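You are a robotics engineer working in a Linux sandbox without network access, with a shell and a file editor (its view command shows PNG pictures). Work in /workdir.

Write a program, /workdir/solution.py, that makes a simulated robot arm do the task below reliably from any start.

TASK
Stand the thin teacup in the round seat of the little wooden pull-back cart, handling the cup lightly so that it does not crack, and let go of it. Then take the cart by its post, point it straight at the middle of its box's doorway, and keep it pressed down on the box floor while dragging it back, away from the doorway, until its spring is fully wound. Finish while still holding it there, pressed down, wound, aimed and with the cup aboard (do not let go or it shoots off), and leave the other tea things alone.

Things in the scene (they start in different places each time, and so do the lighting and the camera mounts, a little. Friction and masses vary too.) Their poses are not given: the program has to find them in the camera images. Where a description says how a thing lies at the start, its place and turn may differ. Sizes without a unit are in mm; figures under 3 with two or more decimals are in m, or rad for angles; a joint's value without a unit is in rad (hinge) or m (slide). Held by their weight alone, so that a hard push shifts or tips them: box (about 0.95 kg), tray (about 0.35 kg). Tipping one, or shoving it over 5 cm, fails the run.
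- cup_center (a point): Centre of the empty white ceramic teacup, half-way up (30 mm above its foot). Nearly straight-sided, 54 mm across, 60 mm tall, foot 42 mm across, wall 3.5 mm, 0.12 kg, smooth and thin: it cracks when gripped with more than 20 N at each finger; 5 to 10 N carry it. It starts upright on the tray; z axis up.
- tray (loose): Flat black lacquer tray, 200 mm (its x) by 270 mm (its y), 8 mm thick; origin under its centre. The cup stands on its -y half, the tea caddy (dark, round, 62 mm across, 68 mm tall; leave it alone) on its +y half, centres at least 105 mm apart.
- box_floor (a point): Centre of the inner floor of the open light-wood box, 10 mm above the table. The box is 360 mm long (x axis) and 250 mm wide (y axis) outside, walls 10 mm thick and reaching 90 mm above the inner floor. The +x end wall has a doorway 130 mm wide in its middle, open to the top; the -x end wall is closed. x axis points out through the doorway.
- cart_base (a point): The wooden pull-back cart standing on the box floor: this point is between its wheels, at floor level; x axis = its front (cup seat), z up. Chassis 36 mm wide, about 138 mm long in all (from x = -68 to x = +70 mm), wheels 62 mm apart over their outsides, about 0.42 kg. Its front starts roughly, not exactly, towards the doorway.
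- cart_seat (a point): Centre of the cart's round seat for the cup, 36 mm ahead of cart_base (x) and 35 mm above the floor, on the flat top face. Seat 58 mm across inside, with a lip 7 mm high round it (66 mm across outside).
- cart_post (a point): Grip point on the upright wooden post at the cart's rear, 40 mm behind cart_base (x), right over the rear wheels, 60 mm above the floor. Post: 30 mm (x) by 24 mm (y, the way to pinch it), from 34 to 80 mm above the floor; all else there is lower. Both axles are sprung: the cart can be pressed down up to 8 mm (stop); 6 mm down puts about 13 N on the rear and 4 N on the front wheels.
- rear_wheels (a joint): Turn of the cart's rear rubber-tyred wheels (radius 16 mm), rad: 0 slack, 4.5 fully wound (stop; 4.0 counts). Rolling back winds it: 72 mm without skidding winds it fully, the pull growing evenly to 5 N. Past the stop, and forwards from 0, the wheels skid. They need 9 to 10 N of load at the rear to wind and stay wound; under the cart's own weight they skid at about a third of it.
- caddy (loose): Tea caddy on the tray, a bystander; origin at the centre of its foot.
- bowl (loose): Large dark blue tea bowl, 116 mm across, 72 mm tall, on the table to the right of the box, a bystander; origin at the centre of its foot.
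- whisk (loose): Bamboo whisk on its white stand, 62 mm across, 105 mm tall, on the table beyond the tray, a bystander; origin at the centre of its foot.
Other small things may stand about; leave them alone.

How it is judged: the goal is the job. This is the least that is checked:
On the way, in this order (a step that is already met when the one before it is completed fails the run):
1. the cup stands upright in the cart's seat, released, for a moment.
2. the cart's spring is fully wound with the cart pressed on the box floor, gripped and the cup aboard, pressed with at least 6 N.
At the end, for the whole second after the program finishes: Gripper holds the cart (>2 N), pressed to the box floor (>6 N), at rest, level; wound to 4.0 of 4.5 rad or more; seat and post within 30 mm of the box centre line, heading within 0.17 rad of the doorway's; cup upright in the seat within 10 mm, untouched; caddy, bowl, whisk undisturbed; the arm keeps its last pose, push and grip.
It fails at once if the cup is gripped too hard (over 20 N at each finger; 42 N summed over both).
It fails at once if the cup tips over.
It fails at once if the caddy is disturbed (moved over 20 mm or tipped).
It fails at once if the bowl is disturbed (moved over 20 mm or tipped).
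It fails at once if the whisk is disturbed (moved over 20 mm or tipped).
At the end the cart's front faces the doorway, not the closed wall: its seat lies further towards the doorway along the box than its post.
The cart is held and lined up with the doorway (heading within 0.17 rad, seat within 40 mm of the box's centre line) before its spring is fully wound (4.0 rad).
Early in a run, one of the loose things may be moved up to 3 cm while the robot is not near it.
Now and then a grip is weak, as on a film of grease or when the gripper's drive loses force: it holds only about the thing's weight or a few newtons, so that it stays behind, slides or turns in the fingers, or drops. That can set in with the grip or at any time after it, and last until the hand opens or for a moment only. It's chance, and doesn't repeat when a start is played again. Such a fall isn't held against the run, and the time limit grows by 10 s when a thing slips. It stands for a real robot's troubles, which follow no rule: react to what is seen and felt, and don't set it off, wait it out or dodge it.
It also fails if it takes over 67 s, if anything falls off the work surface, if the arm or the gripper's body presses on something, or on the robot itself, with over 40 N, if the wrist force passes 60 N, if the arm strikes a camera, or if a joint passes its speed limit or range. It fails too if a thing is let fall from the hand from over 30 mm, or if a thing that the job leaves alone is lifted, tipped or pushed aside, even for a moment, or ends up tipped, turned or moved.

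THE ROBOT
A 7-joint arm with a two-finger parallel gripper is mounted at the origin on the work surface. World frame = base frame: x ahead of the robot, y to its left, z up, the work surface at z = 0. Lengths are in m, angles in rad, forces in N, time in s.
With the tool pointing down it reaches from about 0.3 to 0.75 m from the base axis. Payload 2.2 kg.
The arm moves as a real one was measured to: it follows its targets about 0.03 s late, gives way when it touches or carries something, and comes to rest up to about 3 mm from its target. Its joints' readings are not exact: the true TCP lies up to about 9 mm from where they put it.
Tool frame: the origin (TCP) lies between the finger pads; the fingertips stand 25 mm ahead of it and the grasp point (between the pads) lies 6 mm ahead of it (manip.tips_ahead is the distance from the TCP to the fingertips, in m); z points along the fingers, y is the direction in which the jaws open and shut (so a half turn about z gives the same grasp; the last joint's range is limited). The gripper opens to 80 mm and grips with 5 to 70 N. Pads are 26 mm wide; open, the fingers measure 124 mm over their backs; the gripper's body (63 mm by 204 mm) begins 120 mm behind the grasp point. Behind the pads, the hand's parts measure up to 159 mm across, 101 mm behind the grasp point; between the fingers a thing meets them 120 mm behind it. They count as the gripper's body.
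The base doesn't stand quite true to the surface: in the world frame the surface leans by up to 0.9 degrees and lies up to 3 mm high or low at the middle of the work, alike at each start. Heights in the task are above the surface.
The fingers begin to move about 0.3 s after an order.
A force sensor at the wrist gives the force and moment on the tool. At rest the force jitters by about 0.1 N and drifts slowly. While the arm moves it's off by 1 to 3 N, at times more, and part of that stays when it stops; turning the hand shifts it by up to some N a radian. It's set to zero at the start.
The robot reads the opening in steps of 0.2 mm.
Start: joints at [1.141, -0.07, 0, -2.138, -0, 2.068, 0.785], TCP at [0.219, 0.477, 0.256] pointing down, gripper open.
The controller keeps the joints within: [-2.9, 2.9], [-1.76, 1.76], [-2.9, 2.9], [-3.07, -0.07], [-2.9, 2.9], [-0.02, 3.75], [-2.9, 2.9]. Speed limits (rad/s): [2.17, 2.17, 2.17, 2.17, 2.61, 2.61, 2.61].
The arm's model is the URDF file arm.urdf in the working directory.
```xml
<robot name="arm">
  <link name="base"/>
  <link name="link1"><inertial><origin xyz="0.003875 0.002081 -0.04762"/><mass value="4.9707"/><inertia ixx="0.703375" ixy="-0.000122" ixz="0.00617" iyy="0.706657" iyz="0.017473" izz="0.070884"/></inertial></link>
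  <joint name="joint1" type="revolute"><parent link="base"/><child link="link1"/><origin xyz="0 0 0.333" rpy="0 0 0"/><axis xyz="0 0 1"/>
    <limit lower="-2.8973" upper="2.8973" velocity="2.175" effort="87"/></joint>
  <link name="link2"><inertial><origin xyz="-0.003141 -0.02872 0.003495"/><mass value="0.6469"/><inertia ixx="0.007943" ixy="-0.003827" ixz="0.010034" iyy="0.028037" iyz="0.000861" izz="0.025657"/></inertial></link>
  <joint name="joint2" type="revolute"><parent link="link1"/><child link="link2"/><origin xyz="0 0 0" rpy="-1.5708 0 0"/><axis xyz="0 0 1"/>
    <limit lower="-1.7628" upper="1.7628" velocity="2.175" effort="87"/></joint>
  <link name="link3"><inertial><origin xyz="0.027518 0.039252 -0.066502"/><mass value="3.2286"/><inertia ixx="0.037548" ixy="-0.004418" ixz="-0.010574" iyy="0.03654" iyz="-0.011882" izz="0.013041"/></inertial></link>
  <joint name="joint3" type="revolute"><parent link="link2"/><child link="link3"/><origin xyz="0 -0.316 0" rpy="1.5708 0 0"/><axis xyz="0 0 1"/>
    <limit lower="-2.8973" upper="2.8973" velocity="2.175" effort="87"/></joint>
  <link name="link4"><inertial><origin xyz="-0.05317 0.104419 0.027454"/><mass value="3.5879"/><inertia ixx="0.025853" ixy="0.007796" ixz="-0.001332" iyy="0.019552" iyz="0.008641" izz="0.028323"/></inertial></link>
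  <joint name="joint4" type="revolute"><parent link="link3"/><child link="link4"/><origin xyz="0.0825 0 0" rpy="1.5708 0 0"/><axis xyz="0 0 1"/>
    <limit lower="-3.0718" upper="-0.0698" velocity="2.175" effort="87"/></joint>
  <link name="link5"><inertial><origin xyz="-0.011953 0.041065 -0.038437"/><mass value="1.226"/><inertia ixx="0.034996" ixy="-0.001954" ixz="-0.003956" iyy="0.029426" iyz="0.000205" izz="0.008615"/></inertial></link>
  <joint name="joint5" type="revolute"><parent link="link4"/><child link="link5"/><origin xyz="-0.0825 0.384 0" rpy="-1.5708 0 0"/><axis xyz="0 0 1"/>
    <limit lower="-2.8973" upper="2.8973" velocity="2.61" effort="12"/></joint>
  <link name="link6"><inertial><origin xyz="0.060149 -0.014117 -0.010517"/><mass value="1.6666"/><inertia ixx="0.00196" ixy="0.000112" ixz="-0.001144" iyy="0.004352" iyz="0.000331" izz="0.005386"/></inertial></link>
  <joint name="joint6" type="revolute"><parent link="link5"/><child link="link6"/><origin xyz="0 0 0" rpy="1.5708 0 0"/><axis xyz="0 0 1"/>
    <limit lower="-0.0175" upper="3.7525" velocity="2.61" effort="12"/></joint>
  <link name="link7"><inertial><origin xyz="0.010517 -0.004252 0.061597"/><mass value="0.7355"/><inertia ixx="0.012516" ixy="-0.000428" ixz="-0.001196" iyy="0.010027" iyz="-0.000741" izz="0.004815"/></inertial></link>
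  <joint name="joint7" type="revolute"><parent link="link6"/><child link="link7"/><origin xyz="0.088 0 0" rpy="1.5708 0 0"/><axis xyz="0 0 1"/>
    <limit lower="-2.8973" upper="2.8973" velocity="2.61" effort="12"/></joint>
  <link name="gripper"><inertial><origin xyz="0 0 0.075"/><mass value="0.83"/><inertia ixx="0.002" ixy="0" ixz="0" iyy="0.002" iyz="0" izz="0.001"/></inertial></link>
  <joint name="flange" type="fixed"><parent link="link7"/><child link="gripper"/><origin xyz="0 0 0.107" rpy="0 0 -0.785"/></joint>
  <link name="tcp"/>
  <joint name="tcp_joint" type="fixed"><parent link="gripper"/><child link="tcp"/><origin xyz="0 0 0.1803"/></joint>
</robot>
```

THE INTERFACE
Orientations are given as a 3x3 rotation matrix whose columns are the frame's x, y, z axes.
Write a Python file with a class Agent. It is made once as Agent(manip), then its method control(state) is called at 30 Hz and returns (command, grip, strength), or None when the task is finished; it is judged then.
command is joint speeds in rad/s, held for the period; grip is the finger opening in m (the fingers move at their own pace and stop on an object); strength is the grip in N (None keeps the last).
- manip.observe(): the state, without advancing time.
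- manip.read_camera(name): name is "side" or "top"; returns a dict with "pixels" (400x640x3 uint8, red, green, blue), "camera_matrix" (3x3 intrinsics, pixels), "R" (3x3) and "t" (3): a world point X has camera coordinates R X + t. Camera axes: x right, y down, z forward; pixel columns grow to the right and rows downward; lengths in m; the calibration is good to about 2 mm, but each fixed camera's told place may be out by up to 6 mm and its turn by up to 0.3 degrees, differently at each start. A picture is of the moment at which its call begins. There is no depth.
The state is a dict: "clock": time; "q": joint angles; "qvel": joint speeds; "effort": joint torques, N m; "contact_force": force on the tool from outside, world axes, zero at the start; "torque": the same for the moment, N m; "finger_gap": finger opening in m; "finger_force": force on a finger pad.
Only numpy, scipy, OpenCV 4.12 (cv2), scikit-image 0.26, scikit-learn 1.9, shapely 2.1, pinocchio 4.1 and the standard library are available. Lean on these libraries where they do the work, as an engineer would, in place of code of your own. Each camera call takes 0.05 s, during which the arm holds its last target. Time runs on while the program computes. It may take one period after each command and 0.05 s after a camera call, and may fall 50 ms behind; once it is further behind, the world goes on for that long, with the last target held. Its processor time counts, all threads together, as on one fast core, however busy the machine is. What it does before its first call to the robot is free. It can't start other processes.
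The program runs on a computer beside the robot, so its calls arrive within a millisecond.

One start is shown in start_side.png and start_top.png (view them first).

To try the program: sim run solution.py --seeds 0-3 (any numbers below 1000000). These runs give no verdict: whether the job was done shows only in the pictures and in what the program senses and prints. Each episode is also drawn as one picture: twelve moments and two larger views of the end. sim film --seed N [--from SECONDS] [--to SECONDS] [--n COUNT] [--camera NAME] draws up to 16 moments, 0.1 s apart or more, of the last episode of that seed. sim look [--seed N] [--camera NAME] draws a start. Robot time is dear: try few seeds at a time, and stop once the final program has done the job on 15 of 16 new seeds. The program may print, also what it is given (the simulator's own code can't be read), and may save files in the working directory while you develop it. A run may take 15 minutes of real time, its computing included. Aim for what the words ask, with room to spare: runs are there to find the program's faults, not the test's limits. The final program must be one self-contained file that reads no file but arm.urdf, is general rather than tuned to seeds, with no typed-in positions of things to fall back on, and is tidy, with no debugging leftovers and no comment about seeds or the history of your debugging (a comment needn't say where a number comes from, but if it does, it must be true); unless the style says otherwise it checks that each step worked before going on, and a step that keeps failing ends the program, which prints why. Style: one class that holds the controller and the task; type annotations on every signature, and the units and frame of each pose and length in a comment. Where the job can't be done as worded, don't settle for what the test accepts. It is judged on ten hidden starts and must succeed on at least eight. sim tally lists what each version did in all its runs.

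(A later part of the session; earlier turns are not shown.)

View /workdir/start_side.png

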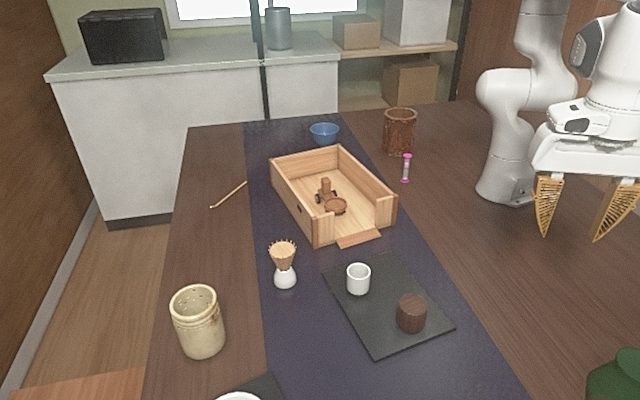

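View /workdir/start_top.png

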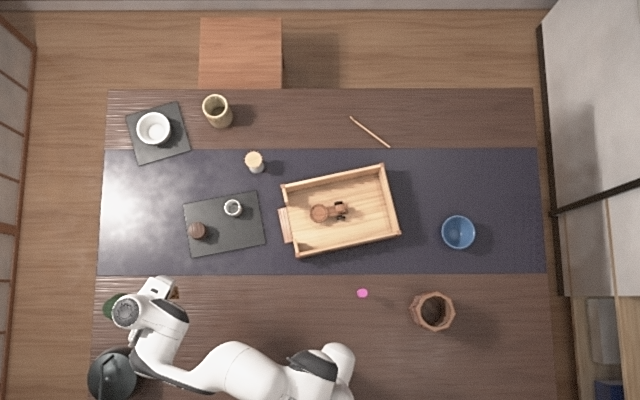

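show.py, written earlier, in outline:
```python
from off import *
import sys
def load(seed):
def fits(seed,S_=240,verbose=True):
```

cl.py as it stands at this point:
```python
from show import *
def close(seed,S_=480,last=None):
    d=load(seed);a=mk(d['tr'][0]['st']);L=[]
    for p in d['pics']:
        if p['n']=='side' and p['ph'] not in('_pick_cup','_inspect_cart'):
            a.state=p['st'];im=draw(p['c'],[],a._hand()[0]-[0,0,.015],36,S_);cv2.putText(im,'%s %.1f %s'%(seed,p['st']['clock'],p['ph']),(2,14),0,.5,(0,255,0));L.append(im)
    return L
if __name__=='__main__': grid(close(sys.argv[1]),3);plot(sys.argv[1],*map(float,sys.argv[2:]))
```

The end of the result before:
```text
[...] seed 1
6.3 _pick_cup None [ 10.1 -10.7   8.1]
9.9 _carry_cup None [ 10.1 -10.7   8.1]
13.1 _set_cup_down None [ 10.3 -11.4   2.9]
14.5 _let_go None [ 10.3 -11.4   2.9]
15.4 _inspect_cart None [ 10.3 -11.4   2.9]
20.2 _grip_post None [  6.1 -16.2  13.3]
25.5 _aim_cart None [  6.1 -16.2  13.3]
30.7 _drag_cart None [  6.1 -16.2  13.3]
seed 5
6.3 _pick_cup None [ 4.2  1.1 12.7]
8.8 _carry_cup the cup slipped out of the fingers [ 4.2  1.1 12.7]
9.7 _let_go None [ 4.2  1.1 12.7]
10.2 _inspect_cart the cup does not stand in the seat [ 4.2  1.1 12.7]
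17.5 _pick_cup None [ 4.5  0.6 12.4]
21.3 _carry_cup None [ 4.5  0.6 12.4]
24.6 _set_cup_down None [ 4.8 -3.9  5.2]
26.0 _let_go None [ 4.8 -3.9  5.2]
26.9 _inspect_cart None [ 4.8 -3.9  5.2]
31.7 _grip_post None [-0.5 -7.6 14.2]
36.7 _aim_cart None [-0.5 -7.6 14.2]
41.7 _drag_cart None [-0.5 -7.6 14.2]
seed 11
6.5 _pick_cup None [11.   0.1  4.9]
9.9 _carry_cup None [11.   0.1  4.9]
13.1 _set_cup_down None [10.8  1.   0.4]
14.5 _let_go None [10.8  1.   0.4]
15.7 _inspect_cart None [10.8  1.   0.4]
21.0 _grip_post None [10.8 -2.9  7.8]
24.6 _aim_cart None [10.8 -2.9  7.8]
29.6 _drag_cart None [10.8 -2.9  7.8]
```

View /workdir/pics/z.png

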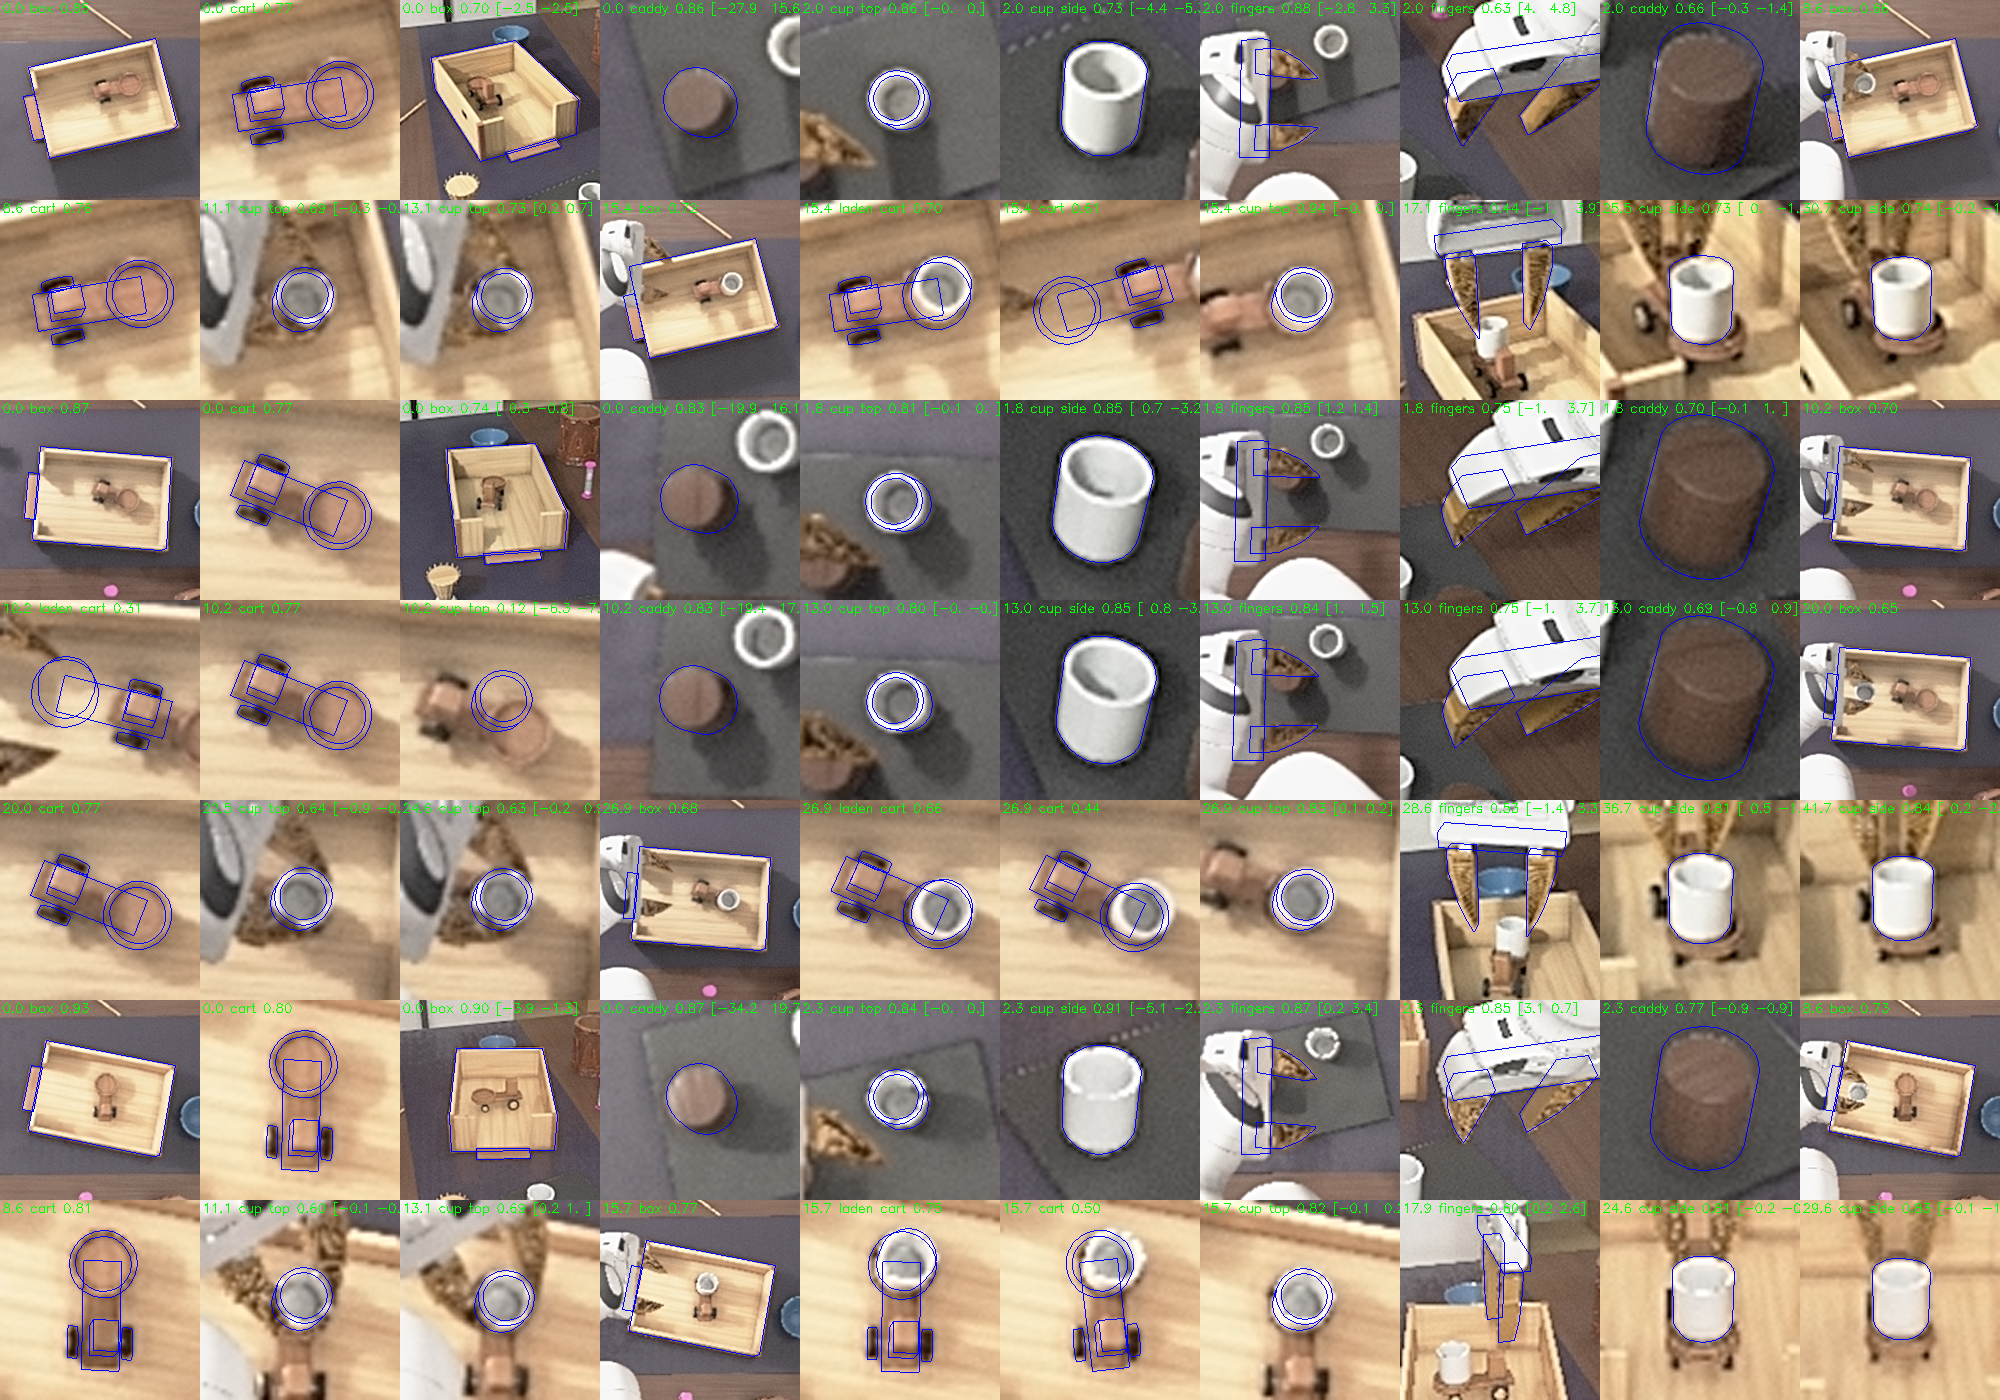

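```bash
cd /workdir; cat > stat.py.txt <<'E'
from show import *
for s in sys.argv[1:]:
    d=load(s);a=mk(d['tr'][0]['st']);F=d['fits'];print('--',s,'end %.1f'%d['tr'][-1]['st']['clock'])
    carts=[f for f in F if f[2]=='_refine' and f[4][0]=='cart' and f[1]!='_inspect_cart'];boxes=[f[5][1] for f in F if f[2]=='_refine' and f[4][0]=='box']
    c=carts[-1][5][1];seat=a._on(c,S.SEAT)
    o=['cart moved %.1f box %.1f'%(np.linalg.norm(c[0]-carts[0][5][1][0])*1e3,np.linalg.norm(boxes[0][0]-boxes[-1][0])*1e3)]
    for f in F:
        if f[4][0]=='cup top' and f[1]!='_pick_cup' and f[5][0]>.4: o.append('%s%s'%(f[1][1:4],((a._at_height(f[3],f[5][1],f[4][1][2])-seat)[:2]*1e3).round(1)))
        if f[4][0]=='cup top' and f[1]=='_pick_cup': o.append('cupmoved %.1f'%(1e3*np.linalg.norm(a._at_height(f[3],f[5][1],f[4][1][2])-f[4][1])))
    print(' ',*o)
    print(' ',*['%s:%s %.2f %s'%(f[1][1:5],f[4][0][:3],f[5][0],(f[5][1]-a._project(f[3],f[4][1])).round(1)) for f in F if f[1] in('_grip_post','_aim_cart','_drag_cart')])
    mn={}
    for f in F:
        k=f[1][1:4]+':'+f[4][0];mn[k]=min(mn.get(k,1),f[5][0])
    print('  low',{k:round(float(v),2) for k,v in mn.items() if v<.6 and k!='ins:cart'})
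    tr=[x for x in d['tr'] if x['ph']=='_drag_cart']
    if tr:
        t=np.array([x['st']['clock'] for x in tr]);k=np.where(np.diff(t)>1)[0];tr=tr[k[-1]+1:] if len(k) else tr
        ah,le,_=a._turn(boxes[-1][1]).T;x=np.array([(tr[0]['h']-y['h'])@ah for y in tr])*1e3;p=np.array([-y['st']['torque']@le/.25 for y in tr]);p-=p[0]
        fz=np.array([y['st']['contact_force'][2] for y in tr]);fz-=fz[0];z=np.array([y['h'][2] for y in tr])*1e3
        print('  pull',np.interp([10,30,50,65,72,78,84],np.maximum.accumulate(x),p).round(1),'end %.1f travel %.0f load min %.1f end %.1f sink %.1f %.1f'%(p[-1],x[-1],fz[x>3].min() if (x>3).any() else 0,fz[-1],z[0]-z[np.argmax(x>3)],z[0]-z[-1]))
E
mv stat.py.txt st.py; python3 st.py 1 5 11; python3 -c "
from cl import *
for s,T in((5,(5.3,7.0)),(5,(16.8,17.9)),(1,(5.6,6.5))):
  print()
  for x in load(s)['tr'][::2]:
    st=x['st']
    if T[0]<st['clock']<T[1]: print('%.2f'%st['clock'],x['ph'][:5],'%.1f'%(x['h'][2]*1e3),st['contact_force'].round(1),st['torque'].round(2),round(st['finger_gap']*1e3,1),round(st['finger_force'],1))
"
```

```text
-- 1 end 30.7
  cart moved 0.7 box 0.8 cupmoved 0.1 set[1.1 1. ] set[-2.4 -0.7] ins[-1.6 -0.2]
  grip:fin 0.44 [-1.   3.9] aim_:cup 0.73 [ 0.  -1.1] drag:cup 0.74 [-0.2 -1.2]
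  low {'gri:fingers': 0.44}
  pull [ 6.   7.6  9.1 10.3 10.6 11.2 10.9] end 10.5 travel 89 load min 18.9 end 20.2 sink 11.4 12.9
-- 5 end 41.7
  cart moved 0.3 box 1.4 cupmoved 0.5 cupmoved 0.0 set[1.9 3.2] set[-3.1  0.9] ins[-3.3 -0.2]
  grip:fin 0.53 [-1.4  3.3] aim_:cup 0.81 [ 0.5 -1. ] drag:cup 0.84 [ 0.2 -2.4]
  low {'ins:laden cart': 0.31, 'ins:cup top': 0.12, 'gri:fingers': 0.53}
  pull [ 4.4  6.2  7.6  8.8  9.4 14.3 12.7] end 13.5 travel 87 load min 18.7 end 20.3 sink 11.6 13.0
-- 11 end 29.6
  cart moved 0.1 box 0.3 cupmoved 0.1 set[2.9 0.1] set[-3.7 -0.6] ins[-2.1  1.4]
  grip:fin 0.60 [0.2 2.6] aim_:cup 0.81 [-0.2 -0. ] drag:cup 0.83 [-0.1 -1. ]
  low {'set:cup top': 0.6}
  pull [ 6.3  8.3  9.5 10.4 10.8 12.8 13.4] end 13.2 travel 86 load min 19.4 end 20.3 sink 11.7 13.1

5.34 _pick 60.4 [-4.  -0.7 -1.8] [ 0.74  0.83 -0.31] 51.8 9.0
5.41 _pick 60.4 [-3.8 -0.7 -1.4] [ 0.75  0.88 -0.32] 51.8 9.0
5.47 _pick 60.4 [-4.1 -0.7 -1.4] [ 0.73  0.85 -0.32] 51.8 9.0
5.54 _pick 60.4 [-3.8 -0.9 -2.1] [ 0.85  0.87 -0.29] 51.5 9.0
5.61 _pick 60.4 [-4.  -0.8 -2.2] [ 0.83  0.86 -0.3 ] 51.5 9.0
5.67 _pick 60.3 [-4.1 -1.  -1.9] [ 0.8   0.86 -0.31] 51.5 9.0
5.74 _pick 60.3 [-4.  -0.9 -1.7] [ 0.79  0.86 -0.31] 51.5 9.0
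5.81 _pick 60.3 [-4.  -0.9 -1.6] [ 0.79  0.85 -0.31] 51.5 9.0
5.88 _pick 60.3 [-4.  -1.  -1.7] [ 0.79  0.85 -0.31] 51.5 9.0
5.94 _pick 60.4 [-3.9 -0.6 -3. ] [ 0.98  0.94 -0.26] 51.5 9.0
6.01 _pick 61.2 [-3.7 -1.  -3.8] [ 1.03  1.02 -0.28] 51.5 9.0
6.08 _pick 63.9 [-3.7 -1.1 -3.1] [ 1.02  1.01 -0.29] 51.5 9.0
6.14 _pick 68.2 [-3.9 -0.  -3.5] [ 0.99  0.99 -0.29] 51.5 9.0
6.21 _pick 72.7 [-3.9 -0.8 -2.6] [ 0.97  0.93 -0.26] 51.5 9.0
6.28 _pick 75.6 [-4.1  0.3 -2.5] [ 1.02  0.86 -0.21] 51.3 9.0
6.39 _carr 76.2 [-3.5 -0.  -1.5] [ 0.94  0.68 -0.16] 51.3 9.0
6.46 _carr 76.6 [-3.4 -0.2 -4.2] [ 1.11  0.95 -0.21] 51.3 9.0
6.53 _carr 79.4 [-3.1 -1.1 -6. ] [ 1.12  1.06 -0.25] 51.2 9.0
6.59 _carr 87.6 [-4.2  0.3 -5. ] [ 1.06  1.08 -0.29] 50.5 9.0
6.66 _carr 100.9 [-1.1  0.2 -2.3] [ 0.98  0.98 -0.27] 45.1 4.3
6.72 _carr 116.9 [-4.5 -1.8 -0.2] [ 0.94  0.86 -0.23] 31.8 0.0
6.79 _carr 132.7 [-5.2 -1.5 -2.2] [ 0.91  0.84 -0.24] 18.4 0.0
6.86 _carr 146.6 [-3.1  1.2 -3.6] [ 0.89  0.85 -0.26] 5.9 0.0
6.92 _carr 158.4 [-4.4 -0.3 -2.9] [ 0.89  0.85 -0.25] 1.5 0.0
6.99 _carr 168.1 [-3.4  0.5 -1.9] [ 0.89  0.83 -0.25] 0.5 0.0

16.85 _pick 60.2 [-4.2 -1.  -1.1] [ 0.68  0.85 -0.35] 51.5 9.0
16.92 _pick 60.2 [-4.4 -0.9 -1. ] [ 0.68  0.85 -0.35] 51.5 9.0
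16.98 _pick 60.2 [-4.1 -0.8 -0.9] [ 0.67  0.84 -0.35] 51.5 9.0
17.05 _pick 60.2 [-4.2 -1.  -0.9] [ 0.67  0.84 -0.35] 51.5 9.0
17.12 _pick 60.2 [-4.1 -1.  -1.7] [ 0.76  0.88 -0.33] 51.5 9.0
17.18 _pick 60.4 [-3.5 -0.7 -4. ] [ 1.07  1.05 -0.28] 51.5 9.0
17.25 _pick 61.7 [-3.2 -0.6 -3.5] [ 1.15  1.07 -0.25] 51.5 9.0
17.32 _pick 65.1 [-4.5 -1.2 -2.7] [ 1.13  1.05 -0.26] 51.5 9.0
17.38 _pick 69.7 [-3.8 -0.2 -2.1] [ 1.09  0.99 -0.24] 51.5 9.0
17.45 _pick 73.7 [-4.  -0.2 -2.7] [ 1.06  0.96 -0.24] 51.5 9.0
17.52 _carr 75.6 [-3.6 -0.7 -2.4] [ 1.06  0.98 -0.25] 51.5 9.0
17.63 _carr 75.1 [-4.3 -1.  -4.2] [ 1.09  1.08 -0.3 ] 51.5 9.0
17.70 _carr 76.2 [-4.2 -0.7 -6.4] [ 1.21  1.13 -0.25] 51.5 9.0
17.77 _carr 81.8 [-3.6  0.7 -7.8] [ 1.23  1.16 -0.25] 51.5 9.0
17.83 _carr 93.0 [-4.3 -0.6 -6.4] [ 1.21  1.1  -0.24] 51.5 9.0

5.65 _pick 55.7 [0.5 6.3 1.3] [ 0.96  0.44 -0.04] 51.8 9.0
5.72 _pick 55.7 [0.6 6.4 1.5] [ 0.95  0.45 -0.04] 51.8 9.0
5.78 _pick 55.7 [0.7 6.3 1.4] [ 0.94  0.44 -0.04] 51.8 9.0
5.85 _pick 55.7 [0.6 6.4 1.5] [ 0.94  0.44 -0.05] 51.8 9.0
5.92 _pick 55.7 [0.6 6.1 0.9] [ 1.01  0.44 -0.02] 51.8 9.0
5.98 _pick 56.0 [ 0.1  6.  -0.8] [ 1.22  0.6  -0.03] 51.8 9.0
6.05 _pick 57.5 [ 1.1  5.7 -0.7] [ 1.24  0.62 -0.03] 51.8 9.0
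6.12 _pick 61.1 [ 1.  7. -1.] [ 1.21  0.6  -0.04] 51.8 9.0
6.18 _pick 65.8 [0.9 6.5 0.1] [ 1.18  0.55 -0.01] 51.8 9.0
6.25 _pick 69.6 [0.9 7.1 1. ] [ 1.16  0.54 -0.01] 51.8 9.0
6.32 _carr 71.4 [ 0.4  6.3 -0.1] [ 1.14  0.56 -0.03] 51.8 9.0
6.43 _carr 70.9 [ 0.7  6.5 -0.8] [ 1.2   0.65 -0.06] 51.8 9.0
```

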